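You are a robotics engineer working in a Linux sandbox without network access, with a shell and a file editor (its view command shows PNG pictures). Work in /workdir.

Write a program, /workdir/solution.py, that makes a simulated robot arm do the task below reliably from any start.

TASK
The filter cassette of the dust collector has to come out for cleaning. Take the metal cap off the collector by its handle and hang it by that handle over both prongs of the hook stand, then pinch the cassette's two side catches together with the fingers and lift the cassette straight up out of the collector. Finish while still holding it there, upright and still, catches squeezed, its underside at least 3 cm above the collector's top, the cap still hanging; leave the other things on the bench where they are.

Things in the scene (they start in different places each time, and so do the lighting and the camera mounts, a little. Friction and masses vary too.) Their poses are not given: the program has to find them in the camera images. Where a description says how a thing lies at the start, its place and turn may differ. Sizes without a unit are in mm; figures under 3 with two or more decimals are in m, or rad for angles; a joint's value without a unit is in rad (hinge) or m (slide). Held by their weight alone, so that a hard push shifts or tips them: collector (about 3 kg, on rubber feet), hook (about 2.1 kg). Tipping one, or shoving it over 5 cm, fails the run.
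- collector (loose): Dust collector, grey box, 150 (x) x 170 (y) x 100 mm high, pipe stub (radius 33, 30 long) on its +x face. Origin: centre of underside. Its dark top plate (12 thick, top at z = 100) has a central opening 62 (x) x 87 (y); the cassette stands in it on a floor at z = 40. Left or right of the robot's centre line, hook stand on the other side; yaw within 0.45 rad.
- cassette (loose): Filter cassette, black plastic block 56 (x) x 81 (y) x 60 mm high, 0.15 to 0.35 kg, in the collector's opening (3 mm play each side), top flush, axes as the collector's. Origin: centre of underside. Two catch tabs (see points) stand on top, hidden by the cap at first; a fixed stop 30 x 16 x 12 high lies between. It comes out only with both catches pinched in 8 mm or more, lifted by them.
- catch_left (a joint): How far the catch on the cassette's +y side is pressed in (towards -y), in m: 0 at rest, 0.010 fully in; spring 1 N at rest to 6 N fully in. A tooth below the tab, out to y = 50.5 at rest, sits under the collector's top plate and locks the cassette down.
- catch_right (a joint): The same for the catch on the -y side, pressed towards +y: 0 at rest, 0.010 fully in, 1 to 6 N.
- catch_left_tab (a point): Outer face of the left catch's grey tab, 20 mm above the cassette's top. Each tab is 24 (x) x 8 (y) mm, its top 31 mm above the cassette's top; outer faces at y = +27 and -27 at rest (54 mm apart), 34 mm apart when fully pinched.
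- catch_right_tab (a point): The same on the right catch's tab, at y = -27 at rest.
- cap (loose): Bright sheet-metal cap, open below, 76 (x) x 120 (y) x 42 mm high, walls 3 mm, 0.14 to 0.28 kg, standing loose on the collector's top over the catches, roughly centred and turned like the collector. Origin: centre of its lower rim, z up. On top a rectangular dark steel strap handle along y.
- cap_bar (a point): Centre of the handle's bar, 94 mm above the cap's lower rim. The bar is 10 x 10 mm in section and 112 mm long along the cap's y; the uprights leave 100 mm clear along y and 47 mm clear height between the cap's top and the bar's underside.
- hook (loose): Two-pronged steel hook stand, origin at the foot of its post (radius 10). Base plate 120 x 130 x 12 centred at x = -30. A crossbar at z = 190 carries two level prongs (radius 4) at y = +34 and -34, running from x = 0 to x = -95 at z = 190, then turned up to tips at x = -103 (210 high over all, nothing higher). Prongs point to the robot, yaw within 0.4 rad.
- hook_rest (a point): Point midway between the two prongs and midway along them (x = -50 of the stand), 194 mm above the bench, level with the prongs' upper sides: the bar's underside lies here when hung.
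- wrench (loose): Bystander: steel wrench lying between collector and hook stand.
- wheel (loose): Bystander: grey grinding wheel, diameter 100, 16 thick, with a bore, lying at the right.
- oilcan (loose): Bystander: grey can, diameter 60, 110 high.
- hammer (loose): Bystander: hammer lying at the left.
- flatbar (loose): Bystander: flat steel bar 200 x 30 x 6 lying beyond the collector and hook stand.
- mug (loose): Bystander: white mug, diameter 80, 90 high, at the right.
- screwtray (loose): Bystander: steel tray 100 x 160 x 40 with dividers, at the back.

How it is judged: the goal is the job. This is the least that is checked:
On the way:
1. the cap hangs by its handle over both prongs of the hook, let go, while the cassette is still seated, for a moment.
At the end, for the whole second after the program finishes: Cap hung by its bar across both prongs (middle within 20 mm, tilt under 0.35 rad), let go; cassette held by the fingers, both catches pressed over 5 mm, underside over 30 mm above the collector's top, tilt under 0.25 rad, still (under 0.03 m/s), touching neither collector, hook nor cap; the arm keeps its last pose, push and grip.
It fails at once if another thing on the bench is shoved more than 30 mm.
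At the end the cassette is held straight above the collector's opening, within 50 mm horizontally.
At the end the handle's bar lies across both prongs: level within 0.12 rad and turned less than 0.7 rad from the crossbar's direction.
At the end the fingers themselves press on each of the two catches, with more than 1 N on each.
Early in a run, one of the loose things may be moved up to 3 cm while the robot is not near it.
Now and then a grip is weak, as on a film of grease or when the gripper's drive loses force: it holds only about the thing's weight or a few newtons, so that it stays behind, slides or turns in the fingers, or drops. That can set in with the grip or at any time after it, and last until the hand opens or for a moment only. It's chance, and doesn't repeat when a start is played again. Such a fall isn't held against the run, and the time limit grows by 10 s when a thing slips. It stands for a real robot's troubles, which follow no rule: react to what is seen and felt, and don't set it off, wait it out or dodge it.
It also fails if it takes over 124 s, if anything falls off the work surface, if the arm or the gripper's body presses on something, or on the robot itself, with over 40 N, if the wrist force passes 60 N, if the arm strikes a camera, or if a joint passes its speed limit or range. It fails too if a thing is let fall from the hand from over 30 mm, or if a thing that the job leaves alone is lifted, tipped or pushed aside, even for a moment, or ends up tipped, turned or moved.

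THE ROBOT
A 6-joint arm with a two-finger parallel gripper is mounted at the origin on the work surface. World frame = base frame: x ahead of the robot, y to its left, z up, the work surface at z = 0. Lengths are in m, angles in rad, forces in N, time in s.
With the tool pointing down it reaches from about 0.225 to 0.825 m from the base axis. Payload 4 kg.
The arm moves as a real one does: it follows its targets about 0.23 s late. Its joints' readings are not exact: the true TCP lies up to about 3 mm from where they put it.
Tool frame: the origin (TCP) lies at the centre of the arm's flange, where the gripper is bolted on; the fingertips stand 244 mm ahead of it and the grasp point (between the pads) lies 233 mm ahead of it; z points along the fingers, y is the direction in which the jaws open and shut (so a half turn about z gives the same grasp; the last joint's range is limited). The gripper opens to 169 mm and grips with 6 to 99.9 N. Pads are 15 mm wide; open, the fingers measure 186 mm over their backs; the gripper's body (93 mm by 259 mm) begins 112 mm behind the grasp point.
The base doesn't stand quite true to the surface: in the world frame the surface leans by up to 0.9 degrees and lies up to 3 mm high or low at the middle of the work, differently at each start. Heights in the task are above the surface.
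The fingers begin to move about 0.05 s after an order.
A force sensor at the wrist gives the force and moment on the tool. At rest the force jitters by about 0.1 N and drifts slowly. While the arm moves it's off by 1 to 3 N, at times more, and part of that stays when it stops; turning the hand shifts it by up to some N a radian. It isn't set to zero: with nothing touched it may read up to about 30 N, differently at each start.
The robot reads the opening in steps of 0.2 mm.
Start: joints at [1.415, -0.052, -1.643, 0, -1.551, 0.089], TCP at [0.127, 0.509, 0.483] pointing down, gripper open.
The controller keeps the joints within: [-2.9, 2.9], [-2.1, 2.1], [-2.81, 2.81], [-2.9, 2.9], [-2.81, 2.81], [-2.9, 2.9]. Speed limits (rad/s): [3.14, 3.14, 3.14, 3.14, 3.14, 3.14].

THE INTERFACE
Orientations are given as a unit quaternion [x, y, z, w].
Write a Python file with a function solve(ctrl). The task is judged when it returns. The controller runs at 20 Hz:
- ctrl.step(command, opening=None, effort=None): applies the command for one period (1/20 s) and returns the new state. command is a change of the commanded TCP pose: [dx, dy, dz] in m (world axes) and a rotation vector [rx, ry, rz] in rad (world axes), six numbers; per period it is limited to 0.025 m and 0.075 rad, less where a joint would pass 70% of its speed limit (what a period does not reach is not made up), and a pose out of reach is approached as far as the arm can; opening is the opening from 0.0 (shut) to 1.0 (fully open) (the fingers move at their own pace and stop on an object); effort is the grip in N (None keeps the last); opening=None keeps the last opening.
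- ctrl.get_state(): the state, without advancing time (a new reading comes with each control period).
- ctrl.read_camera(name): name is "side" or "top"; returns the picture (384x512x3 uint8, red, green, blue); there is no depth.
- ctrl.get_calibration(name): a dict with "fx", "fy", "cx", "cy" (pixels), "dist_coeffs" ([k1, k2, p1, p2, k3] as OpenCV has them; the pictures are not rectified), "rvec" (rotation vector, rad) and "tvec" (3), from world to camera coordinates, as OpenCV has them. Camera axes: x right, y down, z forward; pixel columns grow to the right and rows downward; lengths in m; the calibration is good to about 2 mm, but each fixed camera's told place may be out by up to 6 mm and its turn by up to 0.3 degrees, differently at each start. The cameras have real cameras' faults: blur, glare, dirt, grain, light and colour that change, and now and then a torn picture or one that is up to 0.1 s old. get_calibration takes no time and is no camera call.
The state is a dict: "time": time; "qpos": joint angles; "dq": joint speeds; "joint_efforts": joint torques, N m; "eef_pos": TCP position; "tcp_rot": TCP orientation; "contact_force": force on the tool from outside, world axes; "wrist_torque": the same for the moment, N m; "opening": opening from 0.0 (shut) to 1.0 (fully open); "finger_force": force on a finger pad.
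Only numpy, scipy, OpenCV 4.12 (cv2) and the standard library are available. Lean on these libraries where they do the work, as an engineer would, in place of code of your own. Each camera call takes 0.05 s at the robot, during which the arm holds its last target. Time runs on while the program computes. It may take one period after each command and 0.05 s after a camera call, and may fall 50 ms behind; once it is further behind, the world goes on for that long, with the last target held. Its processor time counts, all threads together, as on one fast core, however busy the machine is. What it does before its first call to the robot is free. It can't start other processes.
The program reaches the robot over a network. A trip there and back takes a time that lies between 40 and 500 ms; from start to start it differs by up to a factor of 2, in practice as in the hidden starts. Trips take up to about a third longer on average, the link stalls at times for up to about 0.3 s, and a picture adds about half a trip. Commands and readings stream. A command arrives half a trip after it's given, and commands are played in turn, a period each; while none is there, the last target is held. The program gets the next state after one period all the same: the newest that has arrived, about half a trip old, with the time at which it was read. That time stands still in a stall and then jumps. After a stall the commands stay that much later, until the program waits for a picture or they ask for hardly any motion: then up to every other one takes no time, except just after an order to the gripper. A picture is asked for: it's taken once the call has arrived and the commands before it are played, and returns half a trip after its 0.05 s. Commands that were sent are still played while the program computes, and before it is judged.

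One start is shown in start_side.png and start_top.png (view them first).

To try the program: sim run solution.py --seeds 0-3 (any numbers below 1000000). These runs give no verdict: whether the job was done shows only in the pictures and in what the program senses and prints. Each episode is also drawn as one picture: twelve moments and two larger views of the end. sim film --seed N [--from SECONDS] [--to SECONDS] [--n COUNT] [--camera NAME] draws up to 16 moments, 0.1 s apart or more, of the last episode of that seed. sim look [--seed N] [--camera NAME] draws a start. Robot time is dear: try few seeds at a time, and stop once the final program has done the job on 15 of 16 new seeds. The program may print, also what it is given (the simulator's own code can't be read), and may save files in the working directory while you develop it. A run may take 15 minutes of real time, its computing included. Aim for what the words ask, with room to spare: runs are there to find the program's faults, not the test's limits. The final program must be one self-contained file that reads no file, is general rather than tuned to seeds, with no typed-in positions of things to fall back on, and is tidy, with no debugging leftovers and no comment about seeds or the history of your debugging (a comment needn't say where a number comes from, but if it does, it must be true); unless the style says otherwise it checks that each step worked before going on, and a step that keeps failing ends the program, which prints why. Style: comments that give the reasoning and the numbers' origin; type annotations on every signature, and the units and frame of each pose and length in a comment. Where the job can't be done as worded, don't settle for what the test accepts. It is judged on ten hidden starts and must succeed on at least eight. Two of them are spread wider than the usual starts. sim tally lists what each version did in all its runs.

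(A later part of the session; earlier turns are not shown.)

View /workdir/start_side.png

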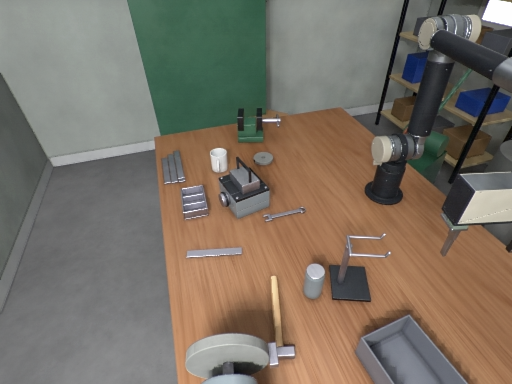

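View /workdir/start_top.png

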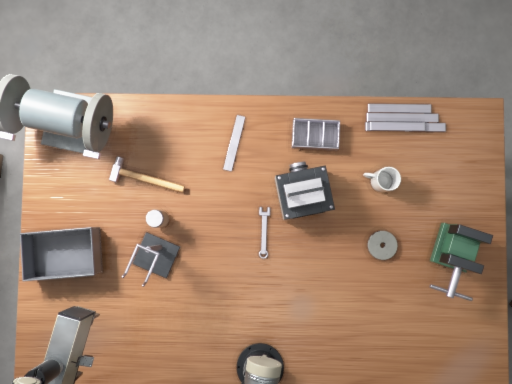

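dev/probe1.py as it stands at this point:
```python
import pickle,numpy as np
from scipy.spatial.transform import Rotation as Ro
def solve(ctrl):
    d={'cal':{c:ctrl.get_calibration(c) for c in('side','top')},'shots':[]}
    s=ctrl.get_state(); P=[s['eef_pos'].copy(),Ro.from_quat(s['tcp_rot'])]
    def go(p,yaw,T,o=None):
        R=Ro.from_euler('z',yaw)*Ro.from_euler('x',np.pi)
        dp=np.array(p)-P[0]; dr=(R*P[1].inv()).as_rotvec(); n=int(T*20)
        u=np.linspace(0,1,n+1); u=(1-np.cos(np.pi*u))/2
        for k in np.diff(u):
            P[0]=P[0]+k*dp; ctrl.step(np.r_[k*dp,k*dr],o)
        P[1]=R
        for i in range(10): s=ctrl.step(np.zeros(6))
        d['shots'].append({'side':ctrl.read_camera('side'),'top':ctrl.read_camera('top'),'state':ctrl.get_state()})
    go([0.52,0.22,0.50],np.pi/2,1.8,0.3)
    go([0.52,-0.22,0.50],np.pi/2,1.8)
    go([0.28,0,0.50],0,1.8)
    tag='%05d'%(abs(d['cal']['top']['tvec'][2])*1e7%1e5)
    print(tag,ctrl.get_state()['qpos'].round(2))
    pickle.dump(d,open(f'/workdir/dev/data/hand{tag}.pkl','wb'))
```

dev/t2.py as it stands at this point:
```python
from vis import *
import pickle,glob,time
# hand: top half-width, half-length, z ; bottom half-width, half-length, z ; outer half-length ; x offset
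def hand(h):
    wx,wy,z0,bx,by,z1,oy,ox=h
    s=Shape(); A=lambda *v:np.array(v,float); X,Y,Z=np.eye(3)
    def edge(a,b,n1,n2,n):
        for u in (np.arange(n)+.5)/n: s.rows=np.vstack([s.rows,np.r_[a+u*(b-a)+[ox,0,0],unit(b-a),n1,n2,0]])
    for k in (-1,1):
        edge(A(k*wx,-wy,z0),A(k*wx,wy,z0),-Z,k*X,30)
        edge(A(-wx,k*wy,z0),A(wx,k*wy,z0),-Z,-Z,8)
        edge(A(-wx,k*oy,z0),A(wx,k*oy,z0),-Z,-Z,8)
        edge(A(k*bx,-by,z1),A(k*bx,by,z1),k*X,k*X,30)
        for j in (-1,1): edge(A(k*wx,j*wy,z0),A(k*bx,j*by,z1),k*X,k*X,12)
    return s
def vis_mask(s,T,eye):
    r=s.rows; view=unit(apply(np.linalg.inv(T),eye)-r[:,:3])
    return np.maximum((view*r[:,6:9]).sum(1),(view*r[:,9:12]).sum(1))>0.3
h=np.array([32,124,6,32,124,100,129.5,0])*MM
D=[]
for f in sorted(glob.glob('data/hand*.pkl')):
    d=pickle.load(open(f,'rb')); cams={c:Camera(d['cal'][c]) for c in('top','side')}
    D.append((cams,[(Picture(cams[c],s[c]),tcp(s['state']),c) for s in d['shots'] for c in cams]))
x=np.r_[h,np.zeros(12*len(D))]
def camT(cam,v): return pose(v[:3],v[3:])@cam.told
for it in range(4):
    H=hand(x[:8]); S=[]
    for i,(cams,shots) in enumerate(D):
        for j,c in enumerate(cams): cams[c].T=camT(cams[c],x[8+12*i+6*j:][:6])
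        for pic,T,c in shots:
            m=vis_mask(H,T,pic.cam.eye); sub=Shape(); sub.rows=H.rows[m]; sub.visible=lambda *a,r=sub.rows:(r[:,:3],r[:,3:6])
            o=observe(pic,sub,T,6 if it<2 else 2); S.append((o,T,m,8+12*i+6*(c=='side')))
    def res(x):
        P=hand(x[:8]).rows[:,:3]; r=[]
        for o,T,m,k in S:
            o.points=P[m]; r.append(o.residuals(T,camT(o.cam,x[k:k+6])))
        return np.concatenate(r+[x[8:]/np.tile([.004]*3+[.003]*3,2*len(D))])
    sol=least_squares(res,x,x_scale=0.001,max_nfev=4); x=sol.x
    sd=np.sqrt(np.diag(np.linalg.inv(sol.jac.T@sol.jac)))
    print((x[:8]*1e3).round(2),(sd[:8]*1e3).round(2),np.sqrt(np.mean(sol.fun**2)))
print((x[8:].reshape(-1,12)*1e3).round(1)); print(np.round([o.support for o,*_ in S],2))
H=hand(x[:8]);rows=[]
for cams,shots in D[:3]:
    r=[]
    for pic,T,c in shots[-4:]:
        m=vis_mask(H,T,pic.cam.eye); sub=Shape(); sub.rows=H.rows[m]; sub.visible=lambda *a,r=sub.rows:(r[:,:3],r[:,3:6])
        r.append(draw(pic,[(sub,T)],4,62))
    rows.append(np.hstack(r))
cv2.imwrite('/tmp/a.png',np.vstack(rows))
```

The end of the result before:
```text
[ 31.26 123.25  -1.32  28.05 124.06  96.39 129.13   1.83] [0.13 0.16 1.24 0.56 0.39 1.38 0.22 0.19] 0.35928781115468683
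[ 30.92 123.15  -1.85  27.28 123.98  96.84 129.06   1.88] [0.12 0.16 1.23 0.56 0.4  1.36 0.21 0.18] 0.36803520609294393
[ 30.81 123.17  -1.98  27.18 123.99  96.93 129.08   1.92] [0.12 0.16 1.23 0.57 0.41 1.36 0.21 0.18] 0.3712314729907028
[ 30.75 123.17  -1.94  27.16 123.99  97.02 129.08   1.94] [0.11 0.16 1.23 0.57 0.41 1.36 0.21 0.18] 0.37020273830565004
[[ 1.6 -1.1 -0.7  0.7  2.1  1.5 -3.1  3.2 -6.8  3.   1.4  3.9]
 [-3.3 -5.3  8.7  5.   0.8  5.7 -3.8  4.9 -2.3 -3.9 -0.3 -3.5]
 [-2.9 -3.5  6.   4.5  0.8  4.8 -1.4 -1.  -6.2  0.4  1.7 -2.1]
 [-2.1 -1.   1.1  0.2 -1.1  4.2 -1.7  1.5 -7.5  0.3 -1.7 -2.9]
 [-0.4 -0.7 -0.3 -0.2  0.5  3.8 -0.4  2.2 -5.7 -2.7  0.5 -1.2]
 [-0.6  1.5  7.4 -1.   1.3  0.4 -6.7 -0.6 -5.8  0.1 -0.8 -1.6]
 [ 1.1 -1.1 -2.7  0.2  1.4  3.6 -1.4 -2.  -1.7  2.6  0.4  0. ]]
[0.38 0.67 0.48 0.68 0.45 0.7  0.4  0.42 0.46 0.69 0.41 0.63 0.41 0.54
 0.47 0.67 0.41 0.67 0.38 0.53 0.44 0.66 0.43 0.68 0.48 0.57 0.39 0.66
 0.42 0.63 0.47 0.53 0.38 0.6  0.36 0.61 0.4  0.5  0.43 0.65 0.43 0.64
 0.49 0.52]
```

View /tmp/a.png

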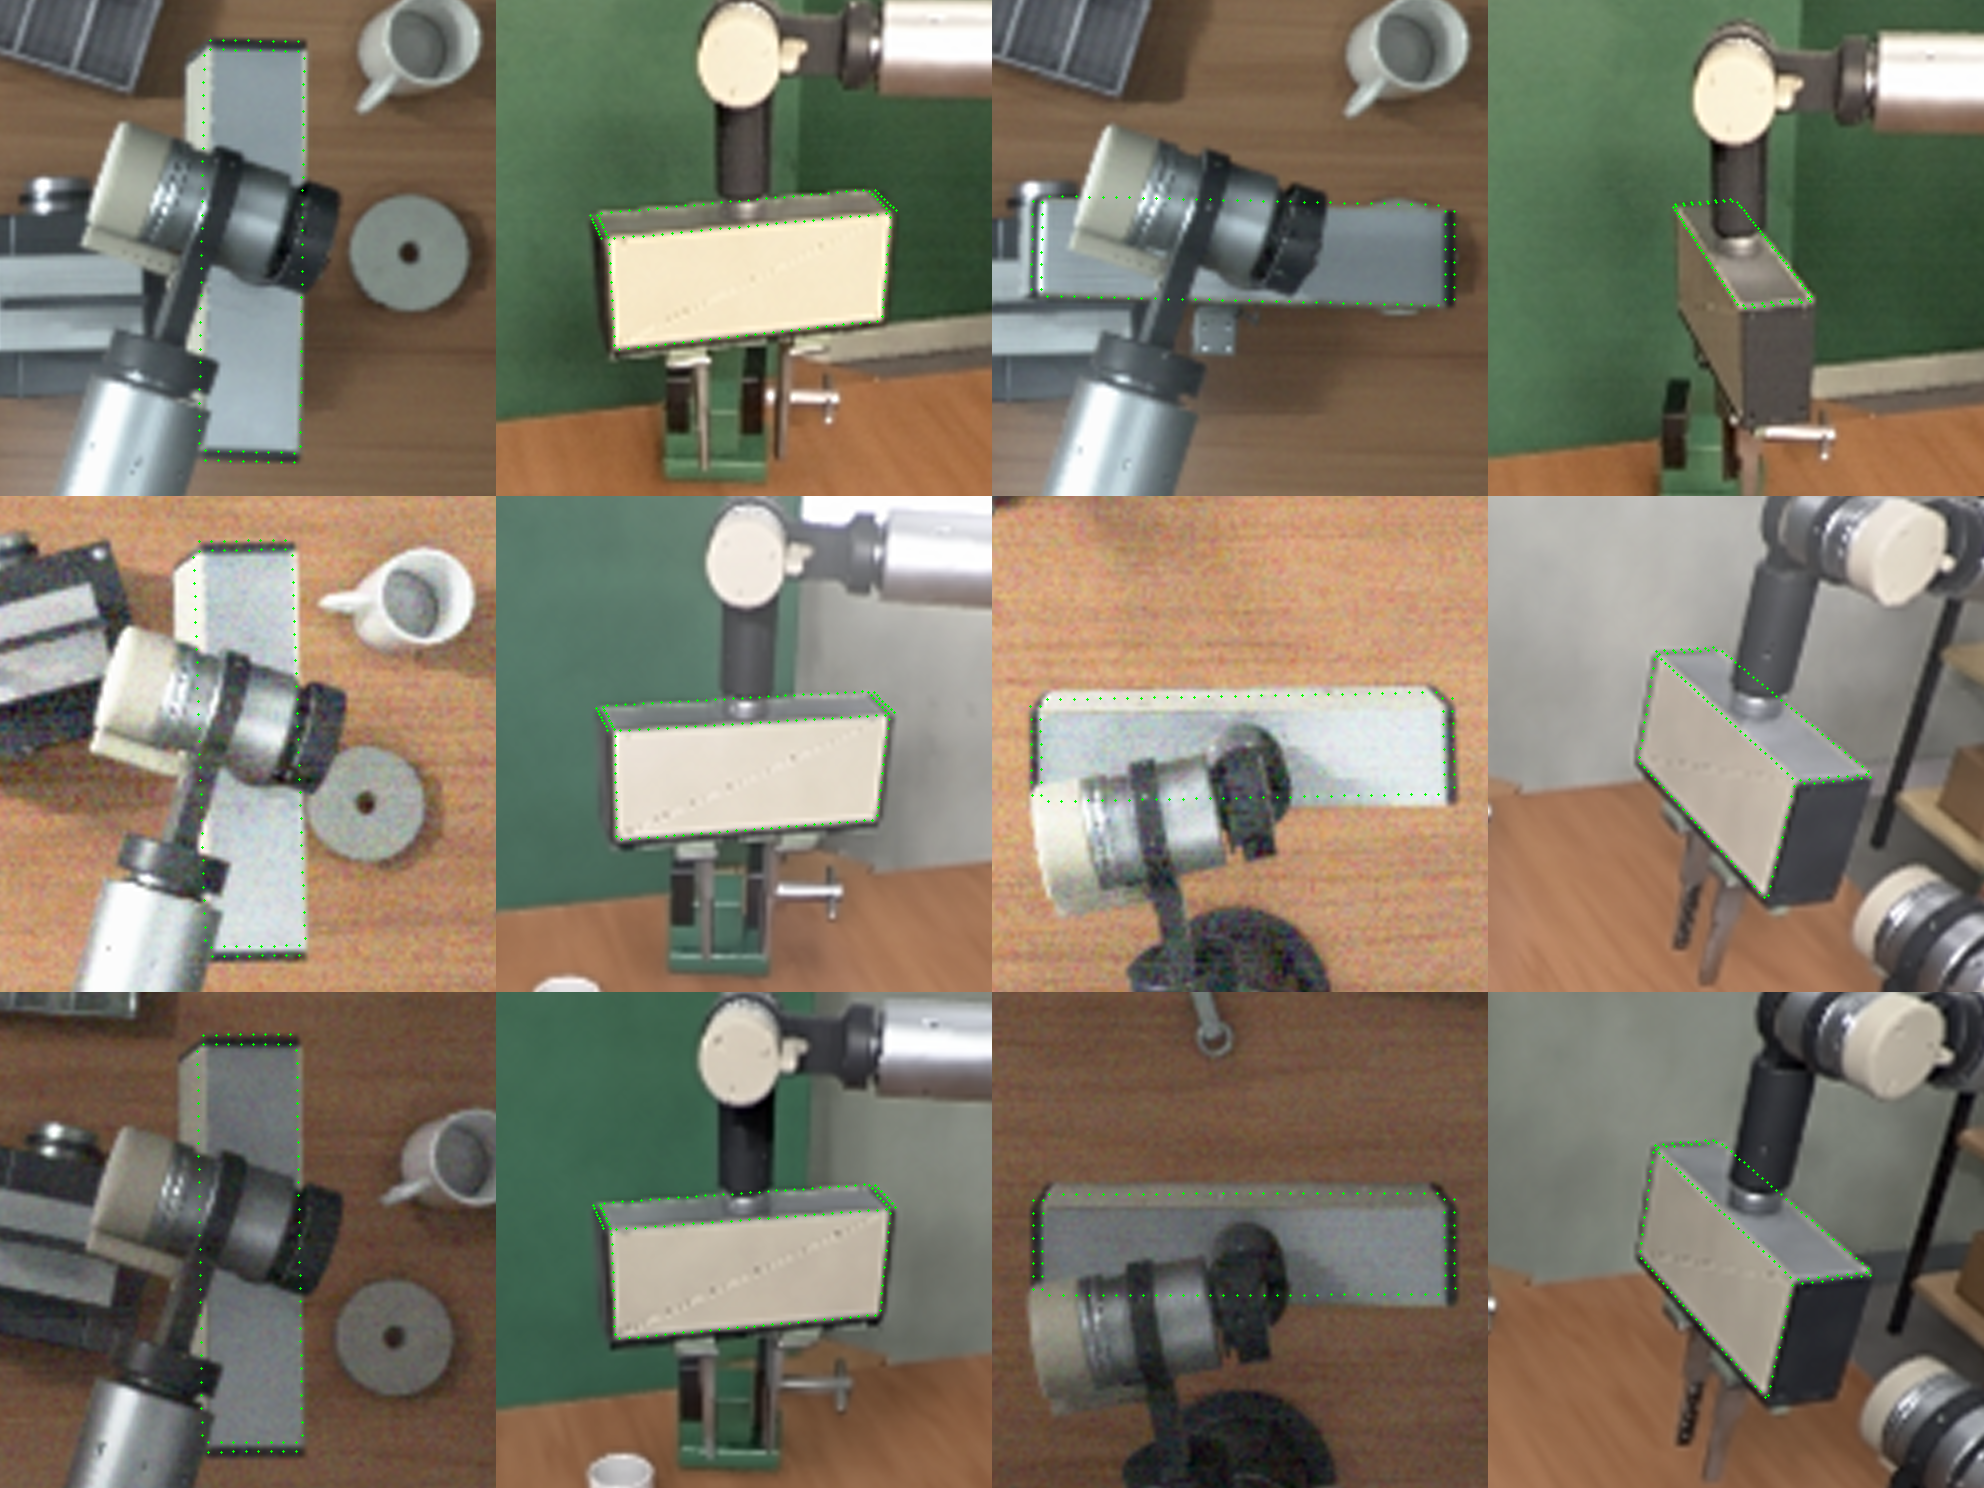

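```bash
cd /workdir; python3 - <<'E'
s=open('dev/probe1.py').read()
s=s.replace("def go(p,yaw,T,o=None):","def go(p,yaw,T,o=None,tx=0,ty=0):").replace("R=Ro.from_euler('z',yaw)*","R=Ro.from_rotvec([tx,ty,0])*Ro.from_euler('z',yaw)*")
a=s.index("    go([0.52,0.22"); b=s.index("    tag=")
s=s[:a]+'''    go([0.52,0.22,0.50],np.pi/2,1.8,0.3)
    go([0.55,0.1,0.50],np.pi/2,1.2,None,0.6,0)
    go([0.55,0.0,0.50],np.pi/2,1.8,None,-0.5,0)
    go([0.50,0.0,0.50],np.pi/2,1.4,None,0,-0.6)
    go([0.52,-0.22,0.50],np.pi/2,1.4)
    go([0.62,-0.1,0.50],0,2)
    go([0.52,-0.22,0.50],-np.pi/2,2)
    go([0.52,0.22,0.50],-np.pi/2,1.8)
'''+s[b:].replace('hand{tag}','handB{tag}')
open('dev/probe2.py','w').write(s)
E
sim run dev/probe2.py --seeds 12,3,7 | grep -v drawn; cd dev; sed -i 's/>0.3$/>0.03/; s/h=np.array(\[32,124,6,32,124,100,129.5,0\])/h=np.array([31,123.2,3,28,124,100,129.2,0])/; s/for cams,shots in D\[:3\]/for cams,shots in D[1:2]+D[-2:]/' t2.py; OMP_NUM_THREADS=1 OPENBLAS_NUM_THREADS=1 python3 t2.py
```

View /tmp/a.png

```text
seed 12: ran (26.91 s)
  peaks (forces smoothed over 0.04 s; joint_speed as a share of its limit): {'wrist_N': 1.99, 'joint_speed': 0.44}
  printed:
    46642 [ 0.48  0.05 -1.51 -0.   -1.59  2.05]
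seed 3: ran (28.06 s)
  peaks (forces smoothed over 0.04 s; joint_speed as a share of its limit): {'wrist_N': 1.95, 'joint_speed': 0.43}
  printed:
    93365 [ 0.48  0.05 -1.51  0.   -1.59  2.05]
seed 7: ran (28.82 s)
  peaks (forces smoothed over 0.04 s; joint_speed as a share of its limit): {'wrist_N': 2.06, 'joint_speed': 0.44}
  printed:
    06198 [ 0.48  0.05 -1.51  0.   -1.59  2.05]
3 run
[ 30.33 123.4   -0.7   29.42 124.35  96.58 129.16   0.19] [0.08 0.1  0.27 0.16 0.21 0.32 0.14 0.08] 0.22487589685856382
[ 3.0000e+01  1.2347e+02 -1.0100e+00  2.9900e+01  1.2459e+02  9.6280e+01
  1.2900e+02  1.0000e-01] [0.07 0.1  0.25 0.14 0.2  0.3  0.14 0.08] 0.24667293361178422
[ 2.9850e+01  1.2353e+02 -1.1200e+00  3.0080e+01  1.2474e+02  9.6180e+01
  1.2901e+02  7.0000e-02] [0.07 0.1  0.25 0.14 0.2  0.3  0.14 0.08] 0.25566103522076433
[ 2.9790e+01  1.2353e+02 -1.1100e+00  3.0160e+01  1.2478e+02  9.6150e+01
  1.2896e+02  8.0000e-02] [0.07 0.1  0.25 0.14 0.2  0.3  0.14 0.08] 0.26018777927065495
[[-0.  -1.8 -1.8  1.2  3.   4.3 -2.   3.5 -6.1  3.5  0.8  4.4]
 [-2.7 -4.7 -1.8  2.9 -0.5  3.7 -2.5  5.6 -0.4 -3.  -0.9 -4.8]
 [-2.6 -3.2 -4.1  2.  -0.4  2.1 -0.3 -0.5 -4.2  1.4  1.3 -3.2]
 [-2.9 -1.2  1.1  0.7 -1.   4.3 -0.5  2.  -5.1  1.3 -2.4 -3.7]
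 [-0.8  0.7  0.9  1.5  0.1  2.   0.2  3.2 -4.4 -1.5  0.7 -2.3]
 [-0.8  1.8 -2.3 -2.9  0.9 -0.  -5.7 -1.2 -4.1 -0.  -1.3 -2.3]
 [ 1.4  1.5  0.6  2.   1.  -4.5  0.4 -2.1 -0.3  2.7 -1.  -1. ]
 [ 1.9 -1.  -1.4 -1.  -0.3 -3.9  1.   0.7 -6.8 -1.8 -4.3 -1.1]
 [-1.4 -1.   2.   1.  -2.1  4.8  0.8  0.4 -3.8  0.1 -5.1 -1.5]
 [ 2.6 -2.9 -3.5 -1.   0.7 -1.2  0.6  3.5 -5.9  3.4 -2.2  4.2]]
[0.36 0.71 0.41 0.68 0.39 0.7  0.41 0.39 0.41 0.7  0.34 0.62 0.5  0.54
 0.39 0.69 0.35 0.67 0.5  0.53 0.4  0.67 0.34 0.68 0.59 0.57 0.41 0.66
 0.36 0.63 0.49 0.53 0.33 0.64 0.31 0.61 0.52 0.52 0.37 0.68 0.34 0.65
 0.49 0.49 0.43 0.61 0.48 0.61 0.58 0.51 0.36 0.61 0.4  0.66 0.37 0.42
 0.39 0.64 0.44 0.6  0.4  0.67 0.57 0.81 0.5  0.54 0.37 0.58 0.34 0.67
 0.37 0.55 0.33 0.65 0.4  0.64 0.4  0.7  0.5  0.74 0.54 0.55 0.3  0.61
 0.36 0.7  0.39 0.39 0.37 0.66 0.42 0.67]
```

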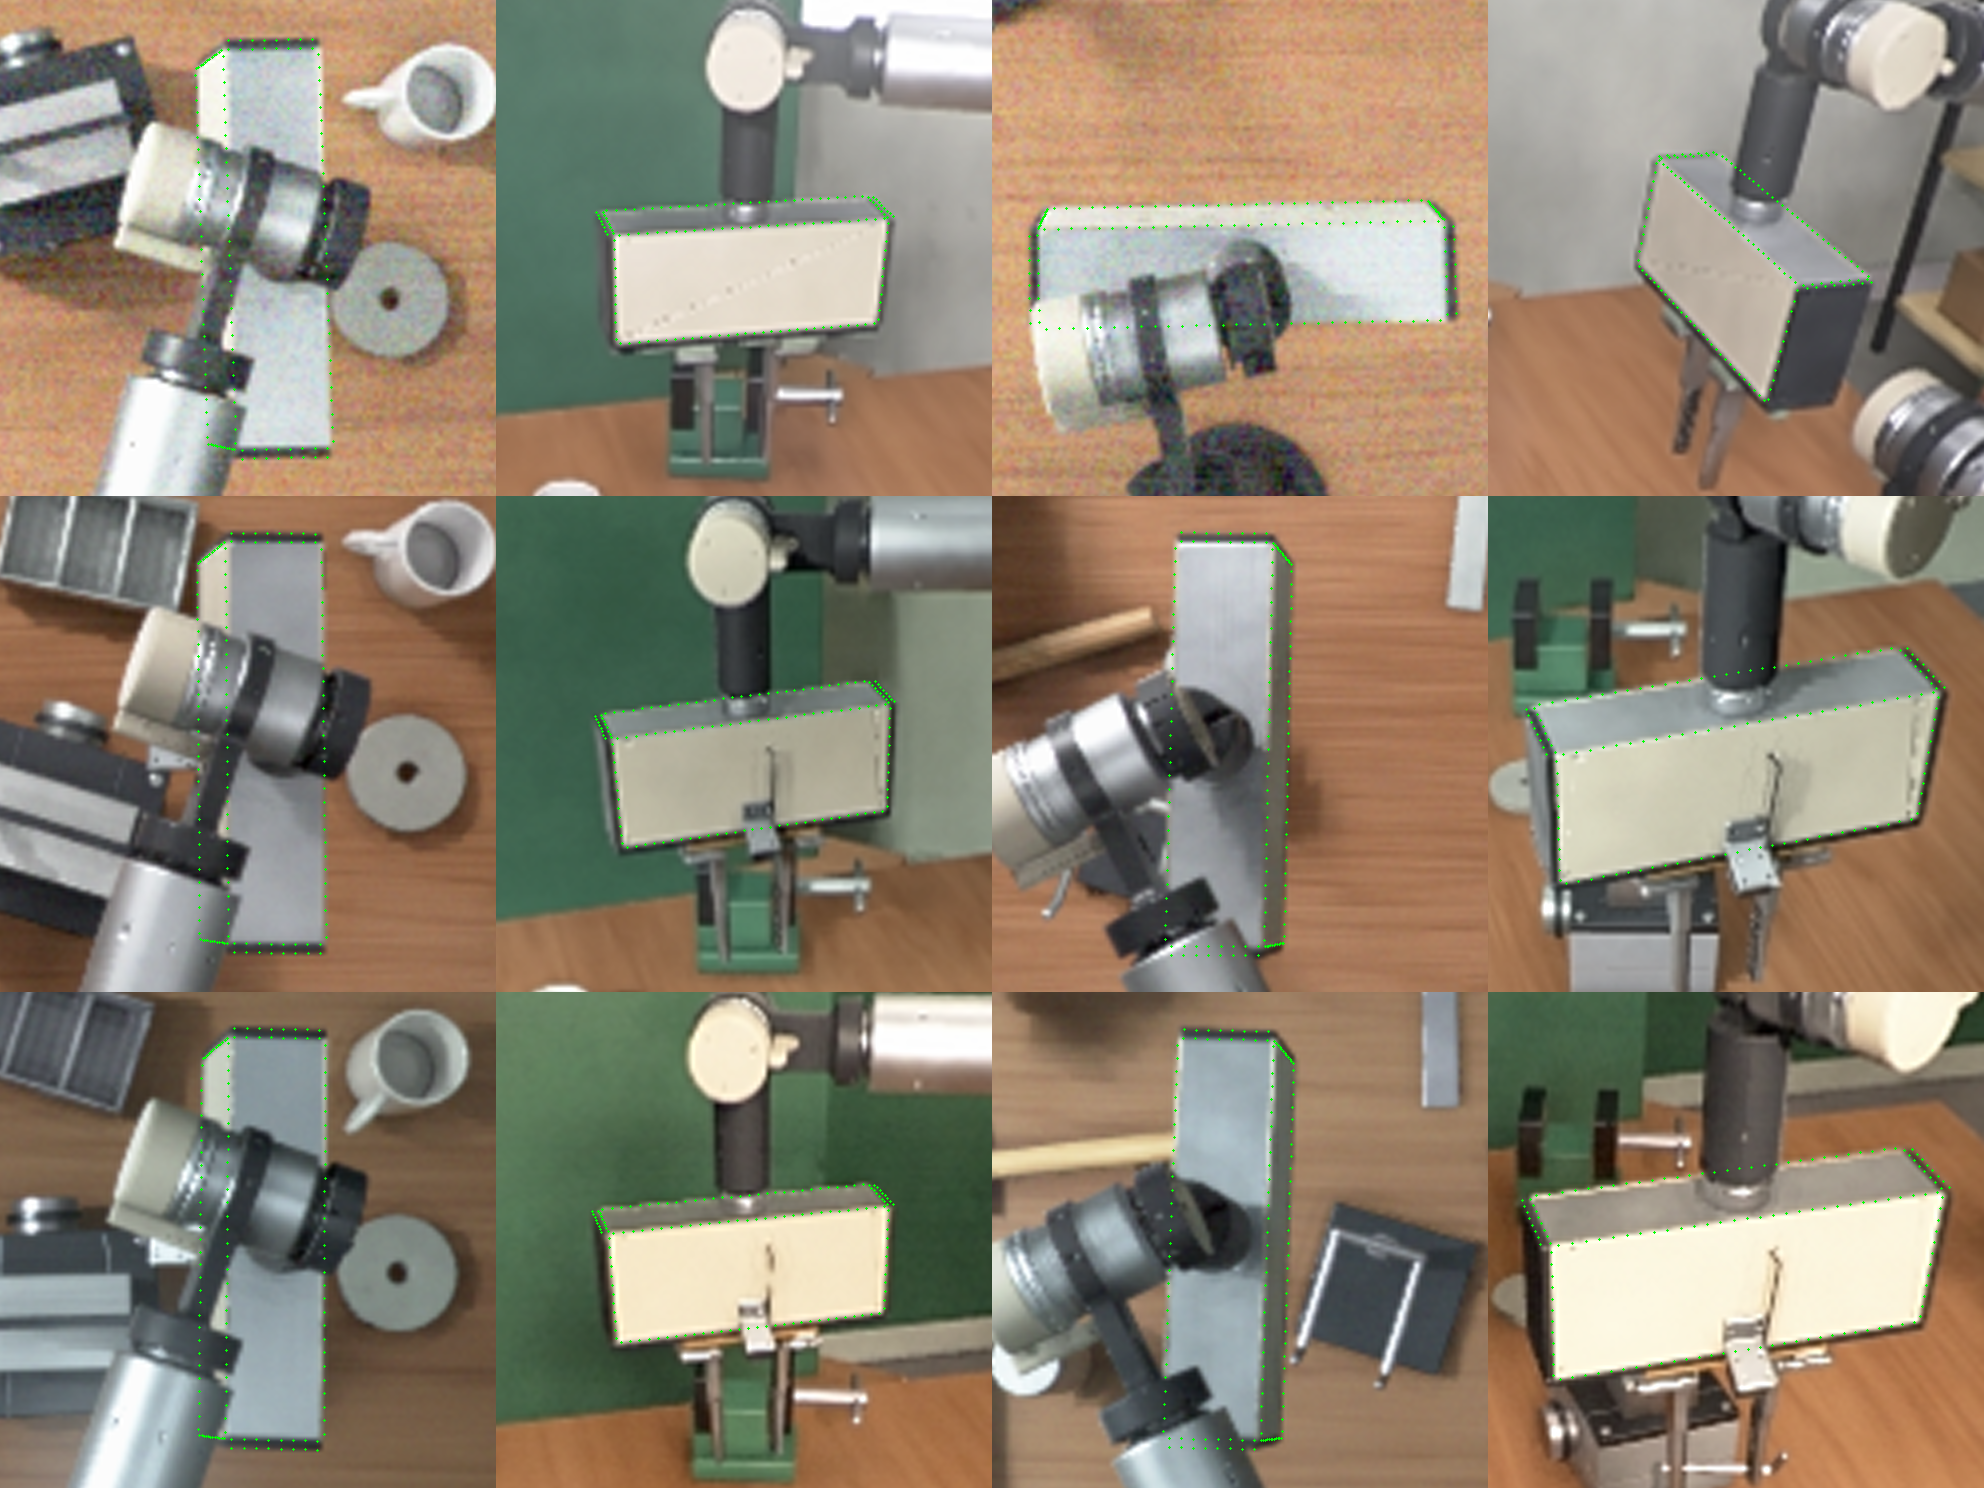

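```bash
cd /workdir; cat > solution.py <<'E'
from __future__ import annotations

from dataclasses import dataclass
from typing import Any, Callable, Sequence

import cv2
import numpy as np
from scipy.optimize import least_squares
from scipy.spatial.transform import Rotation

cv2.setNumThreads(1)
Array = np.ndarray
MM = 1e-3
PERIOD = 0.05


class Failure(Exception):
    pass


class Setback(Exception):
    pass


def pose(position=(0, 0, 0), rotvec=(0, 0, 0)):
    matrix = np.eye(4)
    matrix[:3, :3] = cv2.Rodrigues(np.asarray(rotvec, float))[0]
    matrix[:3, 3] = position
    return matrix


def planar(x, y, z, yaw=0.0):
    return pose((x, y, z), (0, 0, yaw))


def apply(frame, points):
    return points @ frame[:3, :3].T + frame[:3, 3]


def relative(frame, other):
    return np.linalg.inv(frame) @ other


def rotvec_of(frame):
    return Rotation.from_matrix(frame[:3, :3]).as_rotvec()


def yaw_of(frame):
    return float(np.arctan2(frame[1, 0], frame[0, 0]))


def unit(v):
    return v / np.maximum(np.linalg.norm(v, axis=-1, keepdims=True), 1e-12)


class Shape:
    def __init__(self, spacing=8.0):
        self.spacing = spacing
        self.samples = np.zeros((0, 13))
        self.solids = []

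    def edge(self, a, b, normal_1, normal_2, outline=False):
        a, b = np.asarray(a, float), np.asarray(b, float)
        count = max(1, round(float(np.linalg.norm(b - a)) / self.spacing))
        rows = [np.r_[(a + u * (b - a)) * MM, unit(b - a), normal_1, normal_2, outline]
                for u in (np.arange(count) + 0.5) / count]
        self.samples = np.vstack([self.samples, rows])
        return self

    def box(self, low, high, outline=False, omit=""):
        corners, axes = np.array([low, high], float), np.eye(3)
        self.solids.append(corners * MM)
        for k in range(3):
            i, j = (k + 1) % 3, (k + 2) % 3
            for si, sj in np.ndindex(2, 2):
                if "-+"[si] + "xyz"[i] in omit or "-+"[sj] + "xyz"[j] in omit:
                    continue
                ends = corners.copy()
                ends[:, i], ends[:, j] = corners[si, i], corners[sj, j]
                self.edge(*ends, axes[i] * (2 * si - 1), axes[j] * (2 * sj - 1), outline)
        return self

    def rod(self, a, b, radius):
        along = unit(np.subtract(b, a))
        across = unit(np.cross(along, np.eye(3)[np.argmin(abs(along))]))
        ring = Rotation.from_rotvec(np.outer(np.arange(24) * np.pi / 12, along)).apply(across)
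        for k in range(0, 24, 2):
            self.edge(a + radius * ring[k], b + radius * ring[k], ring[k - 1], ring[k + 1], True)
        return self

    def hides(self, frame, points, eye):
        inverse = np.linalg.inv(frame)
        start = apply(inverse, points)
        ray = apply(inverse, eye) - start + 1e-12
        hidden = np.zeros(len(points), bool)
        for low, high in self.solids:
            a, b = (low + 0.7 * MM - start) / ray, (high - 0.7 * MM - start) / ray
            hidden |= np.maximum(np.minimum(a, b).max(1), 0) < np.maximum(a, b).min(1)
        return hidden

    def visible(self, frame, eye, others=()):
        rows = self.samples
        view = unit(apply(np.linalg.inv(frame), eye) - rows[:, :3])
        along, face_1, face_2 = ((view * rows[:, k:k + 3]).sum(1) for k in (3, 6, 9))
        facing = np.where(rows[:, 12] > 0, (face_1 > 0) ^ (face_2 > 0), (face_1 > 0) | (face_2 > 0))
        rows = rows[facing & (abs(along) < 0.9)]
        points = apply(frame, rows[:, :3])
        keep = np.ones(len(rows), bool)
        for shape, place in [(self, frame), *others]:
            keep &= ~shape.hides(place, points, eye)
        return rows[keep, :3], rows[keep, 3:6]


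def add_cap(shape, z):
    shape.box((-38, -60, z), (38, 60, z + 42)).box((-5, -56, z + 89), (5, 56, z + 99), True)
    for y in (-56, 50):
        shape.box((-5, y, z + 42), (5, y + 6, z + 89), True, "-z+z")
    return shape


def collector_shape():
    return Shape().box((-75, -85, 88), (75, 85, 100), True).box((-75, -85, 4), (75, 85, 88), omit="-z")


def hook_shape():
    shape = Shape().box((-90, -65, 0), (30, 65, 12), True)
    shape.rod((0, 0, 12), (0, 0, 185), 10).rod((0, -34, 190), (0, 34, 190), 4)
    for y in (-34, 34):
        shape.rod((0, y, 190), (-95, y, 190), 4).rod((-95, y, 190), (-103, y, 206), 4)
    return shape


def hand_shape():
    shape, top, bottom = Shape(), -1 - 233, 96 - 233
    up = (0, 0, -1)
    for sign in (-1, 1):
        side, x = (sign, 0, 0), 30 * sign
        shape.edge((x, -124, top), (x, 124, top), up, side).edge((x, -124, bottom), (x, 124, bottom), side, side)
        for y in (-124, 124):
            shape.edge((x, y, top), (x, y, bottom), side, side)
        for y in (123.5 * sign, 129 * sign):
            shape.edge((-30, y, top), (30, y, top), up, up)
    shape.solids.append(np.array([(-29, -123, top + 1), (29, 123, bottom)]) * MM)
    return shape


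CAP = add_cap(Shape(), 0)
COLLECTOR = collector_shape()
CAPPED_COLLECTOR = add_cap(collector_shape(), 100)
HOOK = hook_shape()
HAND = hand_shape()


class Camera:
    def __init__(self, name, calibration):
        c = calibration
        self.name = name
        self.matrix = np.array([[c["fx"], 0, c["cx"]], [0, c["fy"], c["cy"]], [0, 0, 1]])
        self.maps = cv2.initUndistortRectifyMap(self.matrix, np.asarray(c["dist_coeffs"], float), None,
                                                self.matrix, (512, 384), cv2.CV_32FC1)
        self.told = pose(c["tvec"], c["rvec"])
        self.from_world = self.told

    @property
    def eye(self):
        return np.linalg.inv(self.from_world)[:3, 3]

    def project(self, points):
        rays = apply(self.from_world, points) @ self.matrix.T
        return rays[:, :2] / rays[:, 2:]

    def edges(self, frame, points, tangents):
        pixels = self.project(apply(frame, points))
        along = unit(self.project(apply(frame, points + MM * tangents)) - pixels)
        return pixels, along[:, ::-1] * (-1, 1)


class Picture:
    def __init__(self, camera, rgb):
        self.camera = camera
        self.image = cv2.remap(rgb.astype(np.float32), *camera.maps, cv2.INTER_CUBIC, borderMode=cv2.BORDER_REPLICATE)
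        smooth = cv2.GaussianBlur(self.image, (0, 0), 0.6)
        gx, gy = cv2.Scharr(smooth, -1, 1, 0, scale=1 / 32), cv2.Scharr(smooth, -1, 0, 1, scale=1 / 32)
        xx, yy, xy = (cv2.transform(a * b, np.ones((1, 3))) for a, b in ((gx, gx), (gy, gy), (gx, gy)))
        contrast = cv2.GaussianBlur(np.sqrt(xx + yy), (0, 0), 6) + 1.0
        total = xx + yy + (1.5 * contrast) ** 2
        self.sharp = cv2.merge([(xx - yy) / total, 2 * xy / total])
        self.blurred = cv2.GaussianBlur(self.sharp, (0, 0), 1.0)

    def evidence(self, pixels, normals, blurred=False):
        field = cv2.remap(self.blurred if blurred else self.sharp, pixels.astype(np.float32), None, cv2.INTER_LINEAR)
        nx, ny = normals.T[:, :, None].astype(np.float32)
        return field[..., 0] * (nx * nx - ny * ny) + field[..., 1] * (2 * nx * ny)

    def nearest_edges(self, pixels, normals, reach):
        steps = np.arange(-reach - 1, reach + 1.01, 0.25)
        line = pixels[:, None] + steps[:, None] * normals[:, None]
        along = (normals[:, ::-1] * (1, -1))[:, None]
        profile = sum(cv2.remap(self.image, (line + k * along).astype(np.float32), None, cv2.INTER_CUBIC)
                      for k in (-1, 0, 1))
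        slope = np.linalg.norm(profile[:, 4:] - profile[:, :-4], axis=2)
        before, here, after, steps = slope[:, :-2], slope[:, 1:-1], slope[:, 2:], steps[3:-3]
        merit = here * (here > before) * (here >= after) * np.exp(-(steps / reach) ** 2)
        best = np.arange(len(pixels)), merit.argmax(1)
        exists = merit[best] > 0
        vertex = 0.125 * (before - after)[best] / np.minimum((before - 2 * here + after)[best], -1e-6)
        found = pixels + np.where(exists, steps[best[1]] + vertex, 0)[:, None] * normals
        return found, np.clip(self.evidence(found[:, None], normals)[:, 0], 0, 1) * exists


@dataclass
class Sighting:
    camera: Camera
    points: Array
    pixels: Array
    normals: Array
    weights: Array
    support: float

    def residuals(self, frame):
        return ((self.camera.project(apply(frame, self.points)) - self.pixels) * self.normals).sum(1) * self.weights


def observe(picture, shape, frame, slack, turn=0.0, others=()):
    camera = picture.camera
    points, tangents = shape.visible(frame, camera.eye, others)
    if len(points) < 12:
        return None
    steps = np.arange(-slack, slack + 0.01, 0.5)
    shifts = np.stack(np.meshgrid(steps, steps), -1).reshape(-1, 2)
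    options = []
    for yaw in np.linspace(-turn, turn, 1 + 2 * round(turn / 0.025)):
        pixels, normals = camera.edges(frame @ planar(0, 0, 0, yaw), points, tangents)
        scores = picture.evidence(pixels[:, None] + shifts, normals).mean(0)
        options.append((scores.max(), pixels + shifts[scores.argmax()], normals))
    _, pixels, normals = max(options, key=lambda option: option[0])
    for reach in (1.5, 1.25):
        found, strength = picture.nearest_edges(pixels, normals, reach)
        arm = (pixels - pixels.mean(0)) / 20
        motions = np.dstack([np.broadcast_to(np.eye(2), (len(arm), 2, 2)), arm, arm[:, ::-1] * (-1, 1)])
        design, gaps = (motions * normals[:, :, None]).sum(1), ((found - pixels) * normals).sum(1)
        amounts = np.zeros(4)
        for _ in range(4):
            weights = strength / (1 + ((design @ amounts - gaps) / 0.5) ** 2)
            amounts = np.linalg.solve(design.T * weights @ design + 0.5 * np.eye(4), design.T * weights @ gaps)
        pixels = pixels + motions @ amounts
    support = float(picture.evidence(pixels[:, None], normals).mean())
    return Sighting(camera, points, found, normals, np.sqrt(weights), support)


def refine(pictures, shape, guess, sigma, slack, turn=0.0, others=()):
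    sigma = np.asarray(sigma)
    offset, frame = np.zeros(6), guess
    for slack, turn in ((slack, turn), (1.0, 0.0)):
        seen = [observe(picture, shape, frame, slack, turn, others) for picture in pictures]
        seen = [s for s in seen if s is not None and s.support > 0.15]

        def residuals(x):
            moved = guess @ pose(x[:3], x[3:])
            return np.concatenate([x / sigma] + [s.residuals(moved) for s in seen])

        offset = least_squares(residuals, offset, x_scale=sigma, method="lm", max_nfev=30).x
        frame = guess @ pose(offset[:3], offset[3:])
    return frame, support(pictures, shape, frame, others)


def support(pictures, shape, frame, others=()):
    scores = []
    for picture in pictures:
        points, tangents = shape.visible(frame, picture.camera.eye, others)
        if len(points):
            pixels, normals = picture.camera.edges(frame, points, tangents)
            scores.append(picture.evidence(pixels[:, None], normals).ravel())
    return float(np.concatenate(scores).mean()) if scores else 0.0


def search(pictures, shape, rest, x_range, y_range, yaws):
    found = []
    xs, ys = (np.arange(*span, 8 * MM) for span in (x_range, y_range))
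    for tile_x in np.array_split(xs, -(-len(xs) // 36)):
        for tile_y in np.array_split(ys, -(-len(ys) // 36)):
            grid = np.stack(np.meshgrid(tile_x, tile_y, [0.0]), -1).reshape(-1, 3)
            middle = grid.mean(0)
            for yaw in yaws:
                frame, scores = planar(*middle, yaw) @ rest, 0
                for picture in pictures:
                    camera = picture.camera
                    points, tangents = (a[::2] for a in shape.visible(frame, camera.eye))
                    a = (apply(camera.from_world @ frame, points) @ camera.matrix.T).astype(np.float32)
                    b = ((grid - middle) @ (camera.matrix @ camera.from_world[:3, :3]).T).astype(np.float32)
                    u, v, depth = (a[:, k, None] + b[:, k] for k in range(3))
                    normals = camera.edges(frame, points, tangents)[1]
                    scores = scores + picture.evidence(cv2.merge([u / depth, v / depth]), normals, True).mean(0)
                found.append((scores.max(), planar(*grid[scores.argmax()], yaw) @ rest))
    return [frame for _, frame in sorted(found, key=lambda item: -item[0])]


def calibrate(camera, views):
    sigma = np.repeat([4 * MM, 0.003], 3)
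    offset = np.zeros(6)
    for slack in (7.0, 1.5):
        seen = [(observe(picture, HAND, hand, slack), hand) for picture, hand in views]

        def residuals(x):
            camera.from_world = pose(x[:3], x[3:]) @ camera.told
            return np.concatenate([x / sigma] + [s.residuals(hand) for s, hand in seen])

        offset = least_squares(residuals, offset, x_scale=sigma, method="lm").x
        residuals(offset)
    print(camera.name, (offset * 1e3).round(1), [(round(s.support, 2), round(float(np.linalg.norm(s.residuals(h)) / np.linalg.norm(s.weights)), 2)) for s, h in seen])


GRASP = planar(0, 0, 233 * MM)
DOWN = pose(rotvec=(np.pi, 0, 0))
FULL_OPENING = 169 * MM


class Arm:
    def __init__(self, ctrl):
        self.ctrl = ctrl
        self.state = ctrl.get_state()
        self.target = self.hand

    @property
    def hand(self):
        return pose(self.state["eef_pos"], Rotation.from_quat(self.state["tcp_rot"]).as_rotvec()) @ GRASP

    @property
    def opening(self):
        return self.state["opening"] * FULL_OPENING

    def step(self, goal=None, **grip):
        goal = self.target if goal is None else goal
        old, new = (frame @ np.linalg.inv(GRASP) for frame in (self.target, goal))
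        self.target = goal
        self.state = self.ctrl.step(np.r_[new[:3, 3] - old[:3, 3], rotvec_of(new @ np.linalg.inv(old))], **grip)

    def move(self, goal, speed=0.28, watch=None):
        start = self.target
        shift, turn = goal[:3, 3] - start[:3, 3], rotvec_of(relative(start, goal))
        distance, angle = np.linalg.norm(shift), np.linalg.norm(turn)
        duration = max(distance / speed, 2.2 * np.sqrt(distance), angle / 0.85, 0.9 * np.sqrt(angle), PERIOD)
        count = int(np.ceil(duration / PERIOD))
        for u in (1 - np.cos(np.pi * np.arange(1, count + 1) / count)) / 2:
            self.step(pose(u * shift) @ start @ pose(rotvec=u * turn))
            if watch:
                watch()

    def settle(self, watch=None):
        since, calm = self.state["time"], 0
        for _ in range(60):
            self.step()
            if watch:
                watch()
            near = np.linalg.norm(self.hand[:3, 3] - self.target[:3, 3]) < 3 * MM or self.state["time"] > since + 1.5
            still = np.abs(self.state["dq"]).max() < 0.006 and self.state["time"] > since + 0.4
            calm = calm + 1 if near and still else 0
            if calm == 2:
                return

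    def force(self, count=4):
        readings = []
        for _ in range(count):
            self.step()
            readings.append(self.state["contact_force"])
        return np.mean(readings, axis=0)

    def fingers(self, width, effort=None):
        self.step(opening=width / FULL_OPENING, effort=effort)

    def wait_for_fingers(self):
        since, history = self.state["time"], []
        for _ in range(60):
            self.step()
            history.append((self.state["time"], self.opening))
            recent = [w for t, w in history if t > self.state["time"] - 0.2]
            if self.state["time"] > since + 0.8 and len(recent) > 2 and np.ptp(recent) < 0.3 * MM:
                return


TRAVEL_Z = 0.26
LOOKOUT = planar(0.28, 0, TRAVEL_Z) @ DOWN
ON_BENCH = (0.03, 0.03, 4 * MM, 0.008, 0.008, 0.2)
SLID = (0.02, 0.02, 0.2 * MM, 0.001, 0.001, 0.1)
BAR = planar(0, 0, 94 * MM)


def describe(frame):
    return f"{(frame[:3, 3] / MM).round(1)} mm, {rotvec_of(frame).round(3)} rad"


class Job:
    def __init__(self, ctrl):
        self.ctrl = ctrl
        self.arm = Arm(ctrl)
        self.cameras = {name: Camera(name, ctrl.get_calibration(name)) for name in ("side", "top")}

    def say(self, *text):
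        print(f"{self.arm.state['time']:6.1f} s:", *text)

    def look(self, *names):
        images = {name: self.ctrl.read_camera(name) for name in names or self.cameras}
        self.arm.state = self.ctrl.get_state()
        return [Picture(self.cameras[name], image) for name, image in images.items()]

    def go(self, goal):
        self.arm.move(goal)
        self.arm.settle()
        self.arm.target = self.arm.hand

    def run(self):
        arm = self.arm
        arm.fingers(45 * MM, 40)
        views = []
        for goal in [planar(0.52, y, TRAVEL_Z, np.pi / 2) @ DOWN for y in (0.22, -0.22)] + [LOOKOUT]:
            self.go(goal)
            pictures = self.look()
            views.append((pictures, arm.hand))
        for k, camera in enumerate(self.cameras.values()):
            calibrate(camera, [(p[k], hand) for p, hand in views])
        area = (0.28, 0.82), (-0.52, 0.52), np.arange(-0.6, 0.61, 0.1)
        collector = search(pictures, CAPPED_COLLECTOR, np.eye(4), *area)[0]
        hook = search(pictures, HOOK, np.eye(4), *area)[0]
        collector, s = refine(pictures, CAPPED_COLLECTOR, collector, ON_BENCH, 4, 0.075)
        cap, s = refine(pictures, CAP, collector @ planar(0, 0, 0.1), (0.01, 0.01, 2 * MM, 0.003, 0.003, 0.1), 3, 0.075)
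        self.say("cap", describe(cap), s)
        collector, s = refine(pictures, COLLECTOR, pose(collector[:3, 3] * (1, 1, 0), (0, 0, yaw_of(collector))), ON_BENCH, 3, 0.05, [(CAP, cap)])
        self.say("collector", describe(collector), s)
        hook, s = refine(pictures, HOOK, hook, ON_BENCH, 4, 0.075)
        self.say("hook", describe(hook), s)

        grip = BAR @ planar(0, 0, -8 * MM, np.pi / 2) @ DOWN
        self.go(cap @ planar(0, 0, 0.06) @ grip)
        c2, s = refine(self.look("side"), CAP, cap, SLID, 12, 0.05)
        self.say("cap again", describe(relative(cap, c2)), s)
        arm.move(cap @ grip, 0.08)
        arm.settle()
        f0 = arm.force()
        arm.fingers(0, 40)
        arm.wait_for_fingers()
        self.say("grip", arm.opening, arm.state["finger_force"], arm.force() - f0)
        arm.move(cap @ planar(0, 0, 0.048) @ grip, 0.08)
        x, y, z = relative(hook, arm.target)[:3, 3]
        side = np.sign(y)
        z = 0.2215 - 0.089
        for x, y, dz in ((-0.17, side * 0.16, 0.015), (-0.17, 0, 0)):
            arm.move(hook @ planar(x, y, z + dz) @ grip, 0.2)
        arm.settle()
        pictures = self.look()
        h2, s = refine(pictures[:1], HOOK, hook, SLID, 12, 0.05)
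        self.say("hook again", describe(relative(hook, h2)), s)
        held = arm.hand @ np.linalg.inv(grip)
        c2, s = refine(pictures[:1], CAP, held, (3 * MM, 1 * MM, 8 * MM, 0.05, 0.01, 0.01), 5)
        self.say("held", describe(relative(held, c2)), s, arm.opening, arm.state["finger_force"], arm.force() - f0)
        arm.move(hook @ planar(-0.059, 0, z) @ grip, 0.08)
        arm.move(hook @ planar(-0.059, 0, 0.105 + 0.004) @ grip, 0.04)
        arm.settle()
        f0 = arm.force()
        for k in range(10):
            arm.move(pose((0, 0, -MM)) @ arm.target)
            arm.settle()
            f = arm.force() - f0
            self.say("down", 3 - k, f.round(2), (arm.hand - arm.target)[:3, 3] / MM)
            if f[2] > 4:
                break
        arm.fingers(36 * MM)
        arm.wait_for_fingers()
        arm.move(pose((0, 0, TRAVEL_Z - arm.target[2, 3])) @ arm.target)
        arm.fingers(76 * MM)
        self.go(LOOKOUT)
        pictures = self.look()
        c2, s = refine(pictures, CAP, hook @ planar(-0.059, 0, 0.105), (0.01, 0.01, 0.01, 0.05, 0.05, 0.1), 5, 0.05)
        self.say("hung", describe(relative(hook, c2)), s)
        c2, s = refine(pictures, COLLECTOR, collector, ON_BENCH, 4, 0.05)
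        self.say("collector again", describe(relative(collector, c2)), s)
        self.go(collector @ planar(0, 0, TRAVEL_Z) @ DOWN)
        arm.move(collector @ planar(0, 0, 0.119) @ DOWN, 0.1)
        arm.settle()
        f0 = arm.force()
        arm.fingers(44 * MM, 30)
        arm.wait_for_fingers()
        self.say("half", arm.opening, arm.state["finger_force"], arm.force() - f0)
        arm.fingers(0, 30)
        arm.wait_for_fingers()
        self.say("pinch", arm.opening, arm.state["finger_force"], arm.force() - f0)
        self.look("side")
        for z in (0.015, 0.06, 0.108):
            arm.move(collector @ planar(0, 0, 0.119 + z) @ DOWN, 0.06)
            arm.settle()
            self.say("lift", arm.opening, arm.state["finger_force"], arm.force() - f0)
            self.look("side")


def solve(ctrl):
    Job(ctrl).run()
E
cat > dev/rec.py <<'E'

# ---- development recorder
import pickle as _pk
class _Rec:
    def __init__(s,c): s.c=c; s.d={'cal':{n:c.get_calibration(n) for n in('side','top')},'shots':[],'log':[]}
    def get_state(s): return s.c.get_state()
    def get_calibration(s,n): return s.c.get_calibration(n)
    def step(s,cmd,opening=None,effort=None):
        st=s.c.step(cmd,opening,effort); s.d['log'].append(dict(st,cmd=np.array(cmd),o=opening,e=effort)); return st
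    def read_camera(s,n):
        im=s.c.read_camera(n); s.d['shots'].append((n,im,s.c.get_state())); return im
_solve=solve
def solve(ctrl):
    r=_Rec(ctrl); tag='%05d'%(abs(r.d['cal']['top']['tvec'][2])*1e7%1e5); print('TAG',tag)
    try: _solve(r)
    finally: _pk.dump(r.d,open(f'/workdir/dev/data/run_{tag}.pkl','wb'))
E
cat > dev/go.sh <<'E'
#!/bin/bash
# usage: go.sh seeds [extra file]
cd /workdir; cat solution.py $2 dev/rec.py > dev/try.py
sim run dev/try.py --seeds $1 > /tmp/out.txt; cat /tmp/out.txt
awk '/^seed [0-9]+:/{s=$2; sub(":","",s)} /TAG/{system("mv dev/data/run_" $2 ".pkl dev/data/r" s ".pkl")}' /tmp/out.txt
E
chmod +x dev/go.sh; dev/go.sh 0-1
```

```text
seed 0: ran (54.11 s, 0.94 s of it while the program computed)
  peaks (forces smoothed over 0.04 s; joint_speed as a share of its limit): {'wrist_N': 10.86, 'joint_speed': 0.55}
  printed:
    TAG 56862
    side [-0.9  1.8 -1.7 -1.6 -0.7 -2.7] [(0.68, 0.25), (0.67, 0.24), (0.46, 0.47)]
    top [-2.4 -3.3 -0.8  2.5  0.3  4.3] [(0.41, 0.52), (0.39, 0.56), (0.55, 0.32)]
      12.6 s: cap [436.1 148.7 105.3] mm, [ 0.001 -0.009 -0.392] rad 0.6228184103965759
      12.6 s: collector [436.2 143.9   6.7] mm, [ 0.005 -0.001 -0.429] rad 0.4582350254058838
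      12.6 s: hook [ 556.6 -114.5    2.7] mm, [0.001 0.001 0.176] rad 0.4961449205875397
      16.7 s: cap again [ 0.2  0.6 -0. ] mm, [ 0.     0.    -0.002] rad 0.5598028898239136
      19.7 s: grip 0.009599455878873906 40.00570893287659 [ 0.33471274  0.25648732 -0.46662491]
      24.3 s: hook again [-0.1  0.2 -0. ] mm, [0.    0.    0.006] rad 0.547751247882843
      24.6 s: held [-0.3 -0.  -0.5] mm, [ 0.019 -0.    -0.002] rad 0.3122680187225342 0.009599455878873906 39.98590707778931 [-0.2576508   0.11331934 -2.71578785]
      28.4 s: down 3 [-0.18 -0.04  0.12] [0.67085172 0.37744464 0.11995759]
      29.1 s: down 2 [ 0.03 -0.07  0.03] [0.69561247 0.38534961 0.99586627]
      30.0 s: down 1 [-0.04  0.05 -0.13] [0.66856431 0.29206982 0.05733368]
      30.7 s: down 0 [-0.16  0.04  0.03] [0.69904183 0.2778768  0.62750046]
      31.5 s: down -1 [-0.79  0.06  3.99] [0.79163193 0.26785243 0.86376655]
      32.2 s: down -2 [-2.58  0.66 12.21] [0.9027095  0.20980198 1.69815008]
      38.0 s: hung [-58.3  -0.3 105.3] mm, [-0.004  0.001 -0.003] rad 0.42925140261650085
      38.0 s: collector again [-0.2 -0.5 -1.6] mm, [ 0.007  0.001 -0.003] rad 0.545347273349762
      43.8 s: half 0.0440791341376863 3.3896639943122864 [0.0545086  0.42336083 1.82536089]
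      44.9 s: pinch 0.029777903950792523 30.095266699790955 [-0.52688866  0.84114775 10.66424914]
      47.0 s: lift 0.02958199668795836 29.971943199634552 [ 0.1191802   0.28406006 -2.40543276]
      49.4 s: lift 0.02958199668795836 29.971855580806732 [-0.12515757  0.35994433 -2.13755127]
      52.0 s: lift 0.02958199668795836 29.972006678581238 [ 0.12435873  0.12513628 -2.49042247]
seed 1: stopped at 44.03 s: the force at the wrist passed 60 N (44.03 s, 0.92 s of it while the program computed)
  peaks (forces smoothed over 0.04 s; joint_speed as a share of its limit): {'wrist_N': 62.99, 'joint_speed': 0.55}
  printed:
    TAG 82744
    side [-2.5  4.3 -2.2  2.1  0.6  0.7] [(0.6, 0.35), (0.71, 0.33), (0.61, 0.33)]
    top [-5.3  1.4  0.2 -1.  -3.4  1.2] [(0.45, 0.28), (0.34, 0.48), (0.56, 0.26)]
      11.2 s: cap [ 467.5 -140.6  102.1] mm, [0.006 0.013 0.359] rad 0.4690389633178711
      11.2 s: collector [ 465.  -137.8    4.8] mm, [0.004 0.001 0.412] rad 0.46357110142707825
      11.2 s: hook [457.5 319.7   2.8] mm, [-0.002  0.011 -0.073] rad 0.4491240680217743
      15.7 s: cap again [0.1 1.3 0. ] mm, [-0.     0.    -0.009] rad 0.3499913215637207
      18.5 s: grip 0.009991270404542228 7.472508475184441 [-0.07045734 -0.12191831 -0.0279013 ]
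      23.8 s: hook again [ 0.   0.1 -0. ] mm, [-0.     0.     0.004] rad 0.4220736026763916
      24.1 s: held [-0. -0.  0.] mm, [-0.  0. -0.] rad -0.025149429216980934 0.0003918145256683227 0.0 [ 0.06086709 -0.04575643  0.09563164]
      27.9 s: down 3 [-0.08 -0.03 -0.04] [-0.01055726  0.08317012  0.1978415 ]
      28.8 s: down 2 [ 0.01 -0.23 -0.09] [-0.00638001  0.06833994  0.19130136]
      29.6 s: down 1 [-0.11 -0.04 -0.04] [-0.07769131  0.13163503  0.17236253]
      30.4 s: down 0 [-0.03  0.24 -0.17] [-0.07051808  0.14184334  0.17981889]
      31.3 s: down -1 [-0.06  0.2  -0.25] [-0.06976562  0.14028362  0.1792902 ]
      32.1 s: down -2 [-0.19  0.18 -0.2 ] [-0.07743717  0.14314067  0.15806075]
      33.0 s: down -3 [-0.3   0.1   0.02] [-0.12031621  0.21533641  0.1785976 ]
      33.9 s: down -4 [-0.31  0.03 -0.1 ] [-0.12912234  0.21813802  0.18824716]
      34.7 s: down -5 [-0.35 -0.09  0.12] [-0.123398    0.19941522  0.17335164]
      35.5 s: down -6 [-0.4  -0.15  0.02] [-0.1377497   0.19343662  0.16310509]
      40.7 s: hung [-41.3 -19.4 106.9] mm, [ 0.022 -0.    -0.019] rad 0.09575498849153519
      40.7 s: collector again [0.1 0.4 0.4] mm, [ 0.003  0.    -0.001] rad 0.4382215142250061
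seed 0 drawn, picture: /workdir/pics/film_30_0.png
seed 1 drawn, picture: /workdir/pics/film_30_1.png
2 run
```

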